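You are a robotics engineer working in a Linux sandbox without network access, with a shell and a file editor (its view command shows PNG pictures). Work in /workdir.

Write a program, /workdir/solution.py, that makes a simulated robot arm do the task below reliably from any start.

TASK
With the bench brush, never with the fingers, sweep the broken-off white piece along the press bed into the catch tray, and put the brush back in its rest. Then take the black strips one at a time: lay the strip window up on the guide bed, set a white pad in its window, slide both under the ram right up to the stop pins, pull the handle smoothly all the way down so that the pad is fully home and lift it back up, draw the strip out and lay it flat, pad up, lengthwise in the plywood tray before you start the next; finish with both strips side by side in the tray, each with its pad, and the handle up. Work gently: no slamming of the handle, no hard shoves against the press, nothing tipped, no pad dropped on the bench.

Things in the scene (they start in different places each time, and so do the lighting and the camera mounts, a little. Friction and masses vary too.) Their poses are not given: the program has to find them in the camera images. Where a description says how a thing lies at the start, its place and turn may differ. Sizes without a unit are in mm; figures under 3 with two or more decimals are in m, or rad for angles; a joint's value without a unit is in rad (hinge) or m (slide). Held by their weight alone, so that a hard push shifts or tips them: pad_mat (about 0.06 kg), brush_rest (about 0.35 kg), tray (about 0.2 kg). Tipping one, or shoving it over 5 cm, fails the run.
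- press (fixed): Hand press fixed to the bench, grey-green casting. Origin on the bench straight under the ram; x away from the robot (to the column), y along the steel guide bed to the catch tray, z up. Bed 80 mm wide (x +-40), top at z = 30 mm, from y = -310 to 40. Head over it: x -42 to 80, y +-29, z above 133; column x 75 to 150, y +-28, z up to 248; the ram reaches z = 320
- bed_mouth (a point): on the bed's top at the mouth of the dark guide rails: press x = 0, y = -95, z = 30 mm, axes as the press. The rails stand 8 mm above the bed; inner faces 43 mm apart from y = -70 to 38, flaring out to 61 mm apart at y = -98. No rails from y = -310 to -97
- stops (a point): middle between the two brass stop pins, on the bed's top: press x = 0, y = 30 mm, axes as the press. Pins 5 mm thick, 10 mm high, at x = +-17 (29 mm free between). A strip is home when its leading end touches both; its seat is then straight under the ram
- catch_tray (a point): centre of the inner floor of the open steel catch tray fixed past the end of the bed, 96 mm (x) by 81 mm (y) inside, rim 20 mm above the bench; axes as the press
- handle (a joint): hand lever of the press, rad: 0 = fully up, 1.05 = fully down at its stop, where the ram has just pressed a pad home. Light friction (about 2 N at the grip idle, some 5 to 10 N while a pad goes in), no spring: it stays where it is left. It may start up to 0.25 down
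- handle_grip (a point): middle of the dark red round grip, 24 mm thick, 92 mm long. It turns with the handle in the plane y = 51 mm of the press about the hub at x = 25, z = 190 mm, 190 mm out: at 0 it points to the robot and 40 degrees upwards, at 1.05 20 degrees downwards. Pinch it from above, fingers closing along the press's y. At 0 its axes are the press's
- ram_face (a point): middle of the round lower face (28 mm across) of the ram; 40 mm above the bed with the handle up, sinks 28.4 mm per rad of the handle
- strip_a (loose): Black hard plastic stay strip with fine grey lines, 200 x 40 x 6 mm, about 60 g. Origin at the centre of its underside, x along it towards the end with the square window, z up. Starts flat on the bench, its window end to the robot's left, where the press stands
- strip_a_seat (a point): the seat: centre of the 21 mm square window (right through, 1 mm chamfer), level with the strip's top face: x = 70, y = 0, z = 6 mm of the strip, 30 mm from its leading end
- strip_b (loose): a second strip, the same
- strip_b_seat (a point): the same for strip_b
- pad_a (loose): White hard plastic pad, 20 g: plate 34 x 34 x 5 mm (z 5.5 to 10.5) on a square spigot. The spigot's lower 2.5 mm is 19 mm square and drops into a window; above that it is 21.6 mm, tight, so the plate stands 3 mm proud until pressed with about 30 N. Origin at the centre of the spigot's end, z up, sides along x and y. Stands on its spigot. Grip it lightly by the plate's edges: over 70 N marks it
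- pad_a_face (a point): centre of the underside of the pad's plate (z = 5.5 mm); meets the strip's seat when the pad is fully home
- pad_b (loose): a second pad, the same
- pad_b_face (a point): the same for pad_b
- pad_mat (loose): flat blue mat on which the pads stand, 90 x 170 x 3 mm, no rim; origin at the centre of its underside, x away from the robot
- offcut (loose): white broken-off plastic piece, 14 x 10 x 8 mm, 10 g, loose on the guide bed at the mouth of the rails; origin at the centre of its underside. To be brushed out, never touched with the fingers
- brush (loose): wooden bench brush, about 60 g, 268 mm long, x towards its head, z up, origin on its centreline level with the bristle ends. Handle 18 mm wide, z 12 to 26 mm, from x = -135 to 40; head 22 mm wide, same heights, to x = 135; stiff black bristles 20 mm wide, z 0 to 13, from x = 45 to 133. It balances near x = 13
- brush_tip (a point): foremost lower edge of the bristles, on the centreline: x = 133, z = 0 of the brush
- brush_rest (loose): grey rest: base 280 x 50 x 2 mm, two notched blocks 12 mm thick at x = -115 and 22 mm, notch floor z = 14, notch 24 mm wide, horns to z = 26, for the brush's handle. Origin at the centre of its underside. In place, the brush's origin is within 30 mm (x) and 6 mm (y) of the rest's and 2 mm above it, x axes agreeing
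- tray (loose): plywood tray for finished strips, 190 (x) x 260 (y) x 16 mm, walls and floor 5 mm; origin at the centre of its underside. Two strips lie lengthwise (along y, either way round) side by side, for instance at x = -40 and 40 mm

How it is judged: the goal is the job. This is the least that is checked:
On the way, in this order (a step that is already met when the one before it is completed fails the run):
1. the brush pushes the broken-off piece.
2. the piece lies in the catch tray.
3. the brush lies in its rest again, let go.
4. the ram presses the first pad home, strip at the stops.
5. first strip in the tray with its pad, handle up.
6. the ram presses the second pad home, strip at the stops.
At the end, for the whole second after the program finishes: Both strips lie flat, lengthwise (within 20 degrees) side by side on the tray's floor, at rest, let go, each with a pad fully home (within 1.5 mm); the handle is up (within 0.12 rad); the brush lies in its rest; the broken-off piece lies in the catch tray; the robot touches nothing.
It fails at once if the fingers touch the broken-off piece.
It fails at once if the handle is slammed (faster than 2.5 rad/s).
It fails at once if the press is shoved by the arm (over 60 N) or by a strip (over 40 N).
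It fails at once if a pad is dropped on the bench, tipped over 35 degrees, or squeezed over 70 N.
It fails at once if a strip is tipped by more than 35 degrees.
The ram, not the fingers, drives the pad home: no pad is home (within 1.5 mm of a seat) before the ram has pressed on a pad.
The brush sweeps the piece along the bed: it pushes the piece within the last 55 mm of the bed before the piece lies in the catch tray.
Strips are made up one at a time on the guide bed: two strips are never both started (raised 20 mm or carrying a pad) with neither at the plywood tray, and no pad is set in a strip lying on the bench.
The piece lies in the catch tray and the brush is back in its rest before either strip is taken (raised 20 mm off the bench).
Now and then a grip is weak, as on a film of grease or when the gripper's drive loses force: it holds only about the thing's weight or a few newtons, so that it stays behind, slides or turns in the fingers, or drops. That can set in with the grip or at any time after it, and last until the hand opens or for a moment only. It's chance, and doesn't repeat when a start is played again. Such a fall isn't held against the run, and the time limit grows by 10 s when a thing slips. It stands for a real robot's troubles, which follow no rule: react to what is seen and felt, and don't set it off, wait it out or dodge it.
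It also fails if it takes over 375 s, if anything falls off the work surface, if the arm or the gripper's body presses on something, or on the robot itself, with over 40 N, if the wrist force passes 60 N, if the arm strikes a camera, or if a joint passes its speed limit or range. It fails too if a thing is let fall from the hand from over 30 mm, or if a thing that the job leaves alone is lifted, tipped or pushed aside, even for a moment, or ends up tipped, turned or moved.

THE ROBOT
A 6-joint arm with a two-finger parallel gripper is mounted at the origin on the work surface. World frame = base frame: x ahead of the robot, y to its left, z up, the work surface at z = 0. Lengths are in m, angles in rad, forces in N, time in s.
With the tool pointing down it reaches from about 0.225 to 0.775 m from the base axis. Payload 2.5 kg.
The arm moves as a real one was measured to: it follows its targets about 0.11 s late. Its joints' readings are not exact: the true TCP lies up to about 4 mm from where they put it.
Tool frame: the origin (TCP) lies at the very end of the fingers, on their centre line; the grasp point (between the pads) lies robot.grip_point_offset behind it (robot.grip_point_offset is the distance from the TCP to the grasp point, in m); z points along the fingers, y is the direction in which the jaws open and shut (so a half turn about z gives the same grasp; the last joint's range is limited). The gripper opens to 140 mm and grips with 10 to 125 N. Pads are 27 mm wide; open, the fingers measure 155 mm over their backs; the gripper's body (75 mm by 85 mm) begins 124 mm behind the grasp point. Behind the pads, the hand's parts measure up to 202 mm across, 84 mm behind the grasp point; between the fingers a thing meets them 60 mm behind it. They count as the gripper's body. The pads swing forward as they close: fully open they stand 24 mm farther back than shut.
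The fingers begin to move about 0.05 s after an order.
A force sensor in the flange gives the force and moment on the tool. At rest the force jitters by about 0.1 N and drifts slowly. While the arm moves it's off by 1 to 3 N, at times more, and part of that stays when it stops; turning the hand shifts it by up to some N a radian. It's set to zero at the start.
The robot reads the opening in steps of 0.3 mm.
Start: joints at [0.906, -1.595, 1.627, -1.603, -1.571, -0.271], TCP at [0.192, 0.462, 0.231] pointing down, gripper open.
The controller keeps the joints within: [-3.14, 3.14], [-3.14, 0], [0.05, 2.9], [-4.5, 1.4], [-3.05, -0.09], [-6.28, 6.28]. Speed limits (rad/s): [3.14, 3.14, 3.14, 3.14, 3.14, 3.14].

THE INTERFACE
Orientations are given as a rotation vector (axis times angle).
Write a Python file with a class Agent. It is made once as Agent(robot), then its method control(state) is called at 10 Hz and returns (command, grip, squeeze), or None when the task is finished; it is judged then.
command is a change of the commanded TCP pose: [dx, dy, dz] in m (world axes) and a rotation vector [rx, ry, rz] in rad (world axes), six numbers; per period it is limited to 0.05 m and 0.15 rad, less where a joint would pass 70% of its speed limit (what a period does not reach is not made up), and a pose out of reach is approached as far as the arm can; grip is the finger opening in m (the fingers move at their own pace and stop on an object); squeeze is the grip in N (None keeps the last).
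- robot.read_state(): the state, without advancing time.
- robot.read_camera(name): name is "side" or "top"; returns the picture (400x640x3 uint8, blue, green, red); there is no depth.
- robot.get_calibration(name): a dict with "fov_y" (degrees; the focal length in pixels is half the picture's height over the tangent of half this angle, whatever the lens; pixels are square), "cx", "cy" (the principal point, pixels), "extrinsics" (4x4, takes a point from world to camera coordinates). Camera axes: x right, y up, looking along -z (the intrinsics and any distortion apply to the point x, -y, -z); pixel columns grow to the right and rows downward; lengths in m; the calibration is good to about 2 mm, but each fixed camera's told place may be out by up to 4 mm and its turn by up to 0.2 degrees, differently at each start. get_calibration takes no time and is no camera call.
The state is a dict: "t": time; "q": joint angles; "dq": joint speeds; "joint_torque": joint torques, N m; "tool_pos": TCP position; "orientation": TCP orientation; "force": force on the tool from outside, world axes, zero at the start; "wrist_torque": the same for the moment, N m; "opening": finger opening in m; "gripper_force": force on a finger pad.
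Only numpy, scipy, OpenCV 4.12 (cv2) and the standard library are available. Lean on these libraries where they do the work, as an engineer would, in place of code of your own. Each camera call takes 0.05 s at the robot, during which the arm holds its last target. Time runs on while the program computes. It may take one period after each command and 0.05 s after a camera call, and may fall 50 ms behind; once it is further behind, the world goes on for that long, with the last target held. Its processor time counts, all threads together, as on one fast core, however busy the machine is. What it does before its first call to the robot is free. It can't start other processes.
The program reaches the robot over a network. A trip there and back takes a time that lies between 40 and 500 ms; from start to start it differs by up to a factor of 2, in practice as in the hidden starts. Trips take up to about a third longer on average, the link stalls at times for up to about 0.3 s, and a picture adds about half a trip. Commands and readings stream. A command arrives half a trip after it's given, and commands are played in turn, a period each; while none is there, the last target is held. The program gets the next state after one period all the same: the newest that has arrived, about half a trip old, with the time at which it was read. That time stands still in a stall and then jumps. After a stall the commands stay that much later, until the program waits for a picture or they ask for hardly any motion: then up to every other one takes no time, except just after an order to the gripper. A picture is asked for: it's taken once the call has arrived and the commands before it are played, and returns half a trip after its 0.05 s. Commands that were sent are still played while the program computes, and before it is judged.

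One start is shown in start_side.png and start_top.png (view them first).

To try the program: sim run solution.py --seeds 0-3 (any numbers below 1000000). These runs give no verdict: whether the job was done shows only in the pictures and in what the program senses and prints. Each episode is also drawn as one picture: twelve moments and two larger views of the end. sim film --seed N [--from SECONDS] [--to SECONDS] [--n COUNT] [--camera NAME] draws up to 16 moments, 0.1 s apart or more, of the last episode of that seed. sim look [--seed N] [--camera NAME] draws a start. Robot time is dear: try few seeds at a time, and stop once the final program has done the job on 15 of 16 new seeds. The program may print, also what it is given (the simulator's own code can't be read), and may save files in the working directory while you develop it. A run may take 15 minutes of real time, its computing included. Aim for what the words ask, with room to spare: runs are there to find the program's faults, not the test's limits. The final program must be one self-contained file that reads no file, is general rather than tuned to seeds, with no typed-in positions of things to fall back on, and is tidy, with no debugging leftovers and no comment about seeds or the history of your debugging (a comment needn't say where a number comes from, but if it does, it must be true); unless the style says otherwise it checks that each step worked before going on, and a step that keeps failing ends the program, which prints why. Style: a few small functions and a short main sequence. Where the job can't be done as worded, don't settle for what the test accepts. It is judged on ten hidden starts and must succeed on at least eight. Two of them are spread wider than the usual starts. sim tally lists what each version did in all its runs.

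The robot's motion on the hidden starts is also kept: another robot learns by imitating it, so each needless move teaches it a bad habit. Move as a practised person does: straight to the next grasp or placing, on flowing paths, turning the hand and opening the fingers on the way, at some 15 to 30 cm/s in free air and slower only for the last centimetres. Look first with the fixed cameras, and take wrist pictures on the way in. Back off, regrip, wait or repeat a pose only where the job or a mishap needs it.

```bash
cd /workdir; ls -la; sim --help; nproc; python3 -V
```

View /workdir/start_side.png

View /workdir/start_top.png

```text
total 676
drwxr-xr-x  3 agent agent   4096 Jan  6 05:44 .
drwxr-xr-x 23 root  root    4096 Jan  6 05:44 ..
drwxr-xr-x  2 agent agent   4096 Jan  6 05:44 pics
-rw-r--r--  1 agent agent 363108 Jan  1  1970 start_side.png
-rw-r--r--  1 agent agent 314684 Jan  1  1970 start_top.png
usage: sim [-h] {run,look,film,tally} ...

positional arguments:
  {run,look,film,tally}

options:
  -h, --help            show this help message and exit
4
Python 3.13.15
```

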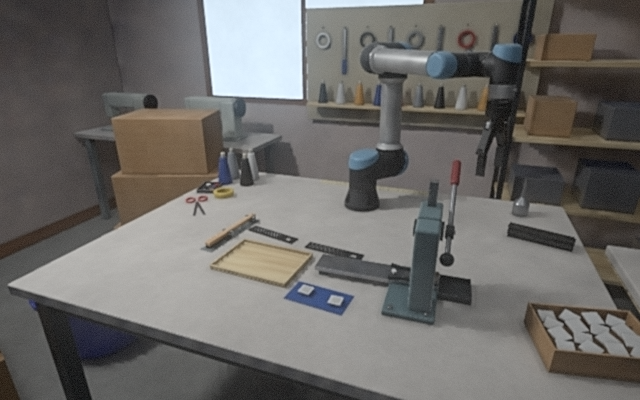

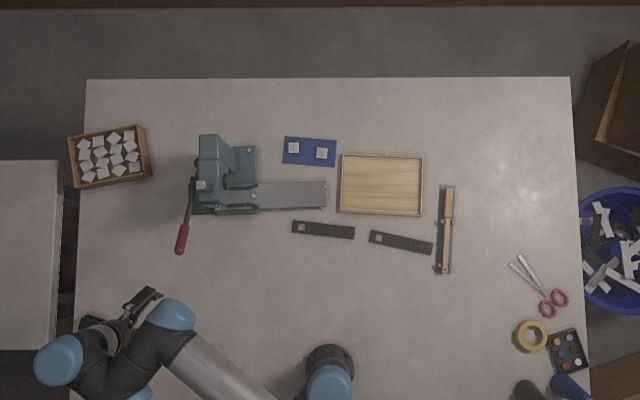

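```bash
cd /workdir; for c in run look film tally; do sim $c --help; done; ls pics; python3 -c "
import cv2
for n in ['top','side']:
    im=cv2.imread(f'start_{n}.png')
    c=im[110:290,160:480] if n=='top' else im[150:330,180:500]
    cv2.imwrite(f'/tmp/z_{n}.png',cv2.resize(c,None,fx=5,fy=5,interpolation=cv2.INTER_CUBIC))
"; pip list 2>/dev/null
```

View /tmp/z_top.png

View /tmp/z_side.png

```text
usage: sim run [-h] [--seeds SEEDS] [--film] program

positional arguments:
  program

options:
  -h, --help     show this help message and exit
  --seeds SEEDS
  --film
usage: sim look [-h] [--seed SEED] [--camera CAMERA]

options:
  -h, --help       show this help message and exit
  --seed SEED
  --camera CAMERA
usage: sim film [-h] [--seed SEED] [--from START] [--to STOP] [--n N]
                [--camera CAMERA]

options:
  -h, --help       show this help message and exit
  --seed SEED
  --from START
  --to STOP
  --n N
  --camera CAMERA
usage: sim tally [-h] [program]

positional arguments:
  program

options:
  -h, --help  show this help message and exit
```

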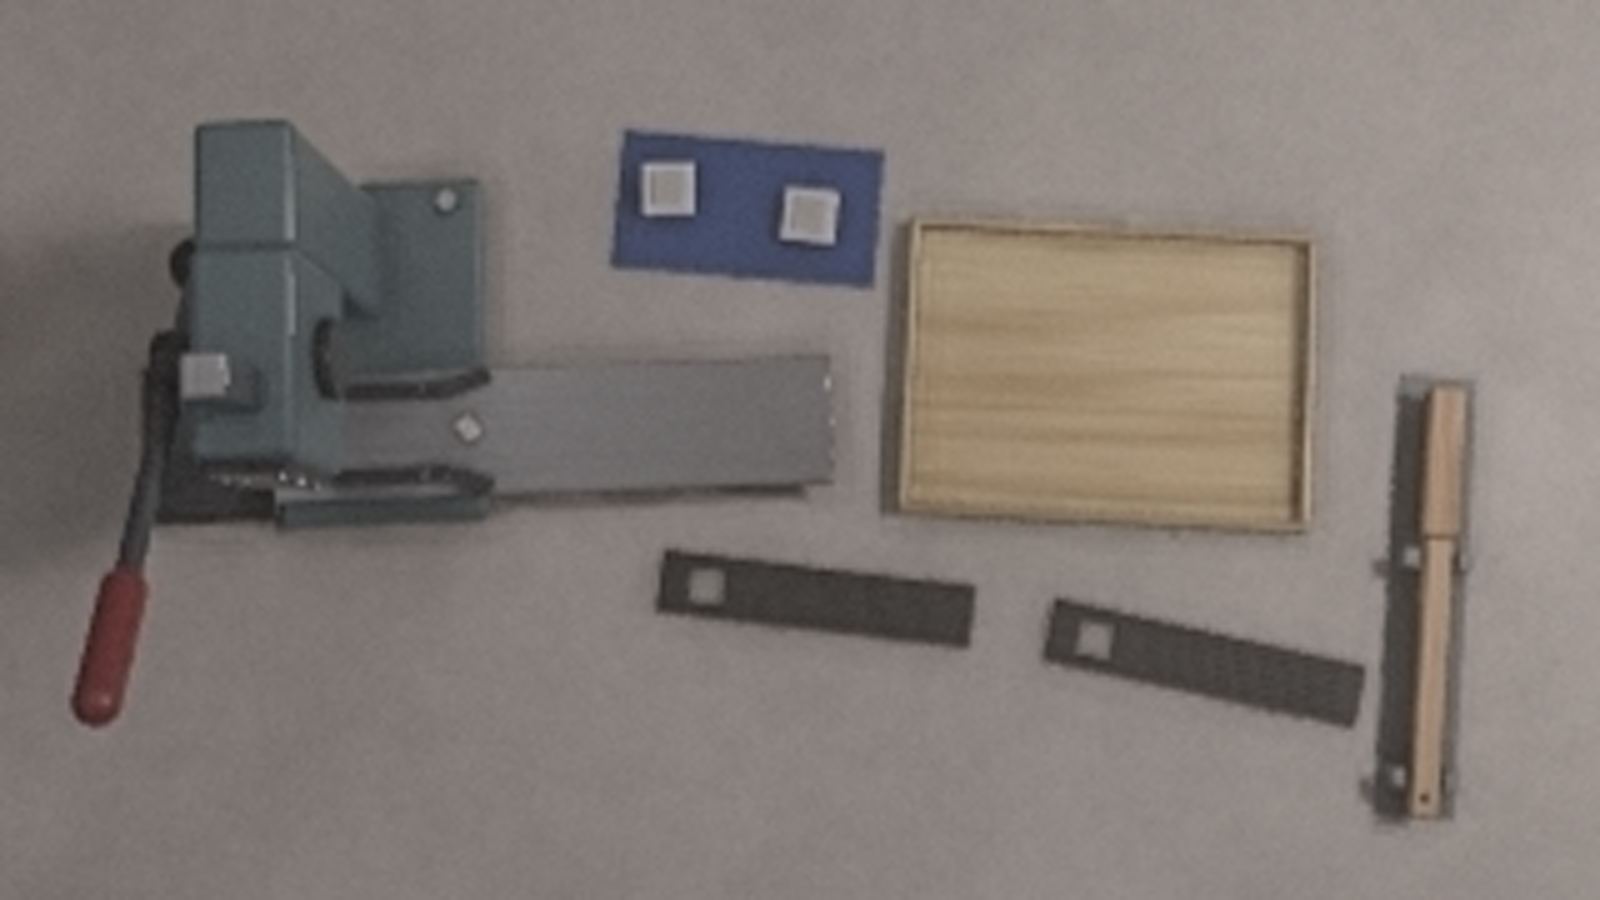

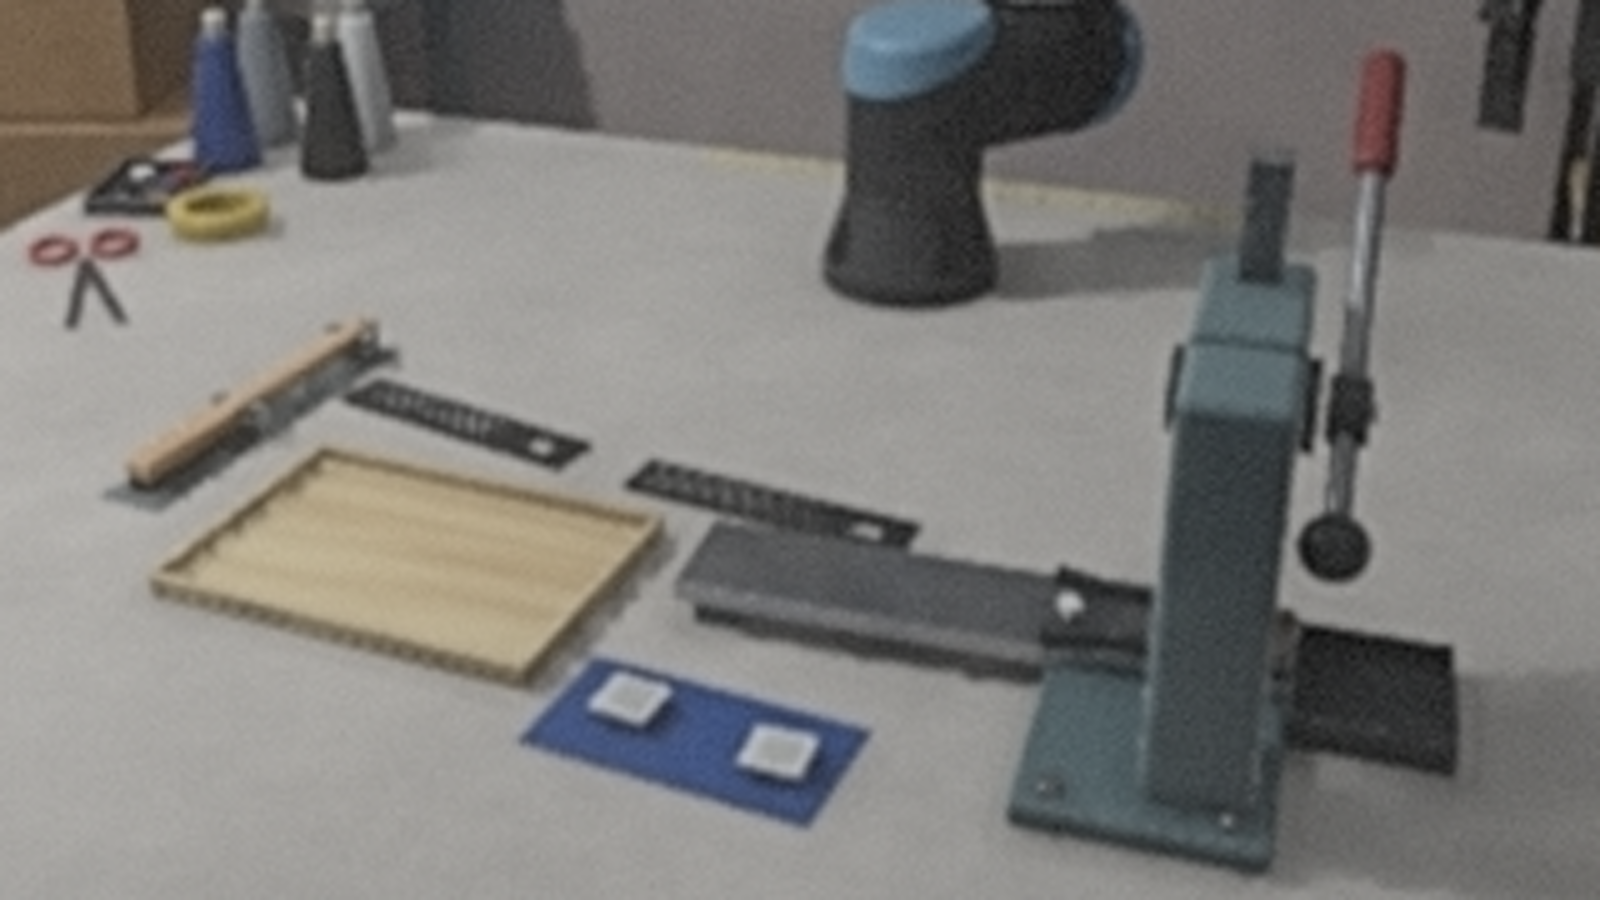

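```bash
cd /workdir; mkdir -p dev data; cat > dev/cap.py <<'E'
import numpy as np, pickle, time, os
class Agent:
    def __init__(s, robot):
        s.r=robot
    def control(s, st):
        r=s.r
        d={n:dict(cal=r.get_calibration(n), im=[r.read_camera(n) for _ in range(2)]) for n in ('top','side')}
        d['st']=st
        print(st, r.read_state()['t'], r.grip_point_offset, [a for a in dir(r) if a[0]!='_'])
        print(d['top']['cal'],d['side']['cal'])
        fn='data/cap_%d.pkl'%time.time_ns()
        pickle.dump(d,open(fn,'wb')); print(fn, os.getcwd())
        return None
E
time sim run dev/cap.py --seeds 0-1; ls data pics; sim look --seed 2; sim tally
```

```text
seed 0: ran (2.63 s)
  peaks (forces smoothed over 0.04 s; joint_speed as a share of its limit): {'wrist_N': 0.02, 'joint_speed': 0.0}
  printed:
    {'t': 0.0, 'q': array([ 0.9057  , -1.5945  ,  1.6272  , -1.6035  , -1.5708  , -0.271308]), 'dq': array([ 1.91638176e-04, -2.47541642e-04, -7.65387679e-04, -1.73819478e-04,
           -5.75483092e-04,  4.74497755e-05]), 'joint_torque': array([ 5.46049438e-03, -2.23439419e+01, -2.37260558e+01, -2.65813227e+00,
           -1.89294396e-03,  2.66258145e-03]), 'tool_pos': array([0.19184747, 0.46173911, 0.23119886]), 'orientation': array([2.61308706e+00, 1.74395117e+00, 7.28165461e-06]), 'force': array([0., 0., 0.]), 'wrist_torque': array([-4.73592192e-05, -6.66359344e-04,  4.03087697e-04]), 'gripper_force': 0.0, 'opening': 0.140007} 1.2333 0.0188 ['IKError', 'get_calibration', 'grip_point_offset', 'read_camera', 'read_state']
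    {'fov_y': 50.40096685916539, 'cx': 326.370764212098, 'cy': 199.24293981276818, 'extrinsics': array([[-0.00592069, -0.99998014,  0.00215923, -0.01277921],
           [ 0.99452437, -0.00566306,  0.10435139, -0.52628898],
           [-0.10433709,  0.00276524,  0.99453815, -1.27699825],
           [ 0.        ,  0.        ,  0.        ,  1.        ]])} {'fov_y': 54.37553316029413, 'cx': 320.283543340718, 'cy': 201.17455591783434, 'extrinsics': array([[-0.36739338,  0.92991399,  0.01679536,  0.19955939],
           [-0.34439995, -0.15279681,  0.92630546, -0.0050471 ],
           [ 0.86395068,  0.33453417,  0.37639887, -1.6481091 ],
           [ 0.        ,  0.        ,  0.        ,  1.        ]])}
    data/cap_1799214288296553428.pkl /workdir
seed 1: ran (2.27 s)
  peaks (forces smoothed over 0.04 s; joint_speed as a share of its limit): {'wrist_N': 0.02, 'joint_speed': 0.0}
  printed:
    {'t': 0.0, 'q': array([ 0.9057  , -1.5945  ,  1.6272  , -1.6035  , -1.5708  , -0.271296]), 'dq': array([-2.19004381e-04,  4.19327215e-05, -6.77804701e-04,  4.86099283e-05,
            5.67206965e-04,  5.65586380e-04]), 'joint_torque': array([ 6.88499200e-03, -2.23525558e+01, -2.37228046e+01, -2.65715673e+00,
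            5.36597887e-03,  6.15221103e-03]), 'tool_pos': array([0.19184747, 0.46173911, 0.23119886]), 'orientation': array([2.61309752e+00, 1.74393549e+00, 7.28167670e-06]), 'force': array([0., 0., 0.]), 'wrist_torque': array([0.00772348, 0.00514869, 0.00291029]), 'gripper_force': 0.0, 'opening': 0.140007} 0.9083 0.0188 ['IKError', 'get_calibration', 'grip_point_offset', 'read_camera', 'read_state']
    {'fov_y': 50.40096685916539, 'cx': 326.370764212098, 'cy': 199.24293981276818, 'extrinsics': array([[-2.01430411e-02, -9.99795635e-01, -1.71632053e-03,
             7.45772604e-03],
           [ 9.93327910e-01, -2.02076455e-02,  1.13539921e-01,
            -5.25615458e-01],
           [-1.13551400e-01,  5.82170213e-04,  9.93531952e-01,
            -1.29631090e+00],
           [ 0.00000000e+00,  0.00000000e+00,  0.00000000e+00,
             1.00000000e+00]])} {'fov_y': 54.37553316029413, 'cx': 320.283543340718, 'cy': 201.17455591783434, 'extrinsics': array([[-0.35012419,  0.936419  , -0.02307618,  0.1826899 ],
           [-0.37019323, -0.11570013,  0.92172146,  0.01126777],
           [ 0.86044757,  0.33125962,  0.38716538, -1.65825217],
           [ 0.        ,  0.        ,  0.        ,  1.        ]])}
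    data/cap_1799214288106008359.pkl /workdir
2 run
data:
cap_1799214288106008359.pkl
cap_1799214288296553428.pkl

pics:
picture: /workdir/pics/look_1.png
version 1, dev/cap.py: 2 runs, on seeds 0-1; peak wrist force 0 N, highest fall 0 mm, largest shift of a thing to be left alone 0 mm
The program as it stands hasn't run.

real	0m3.813s
user	0m0.021s
sys	0m0.013s
```

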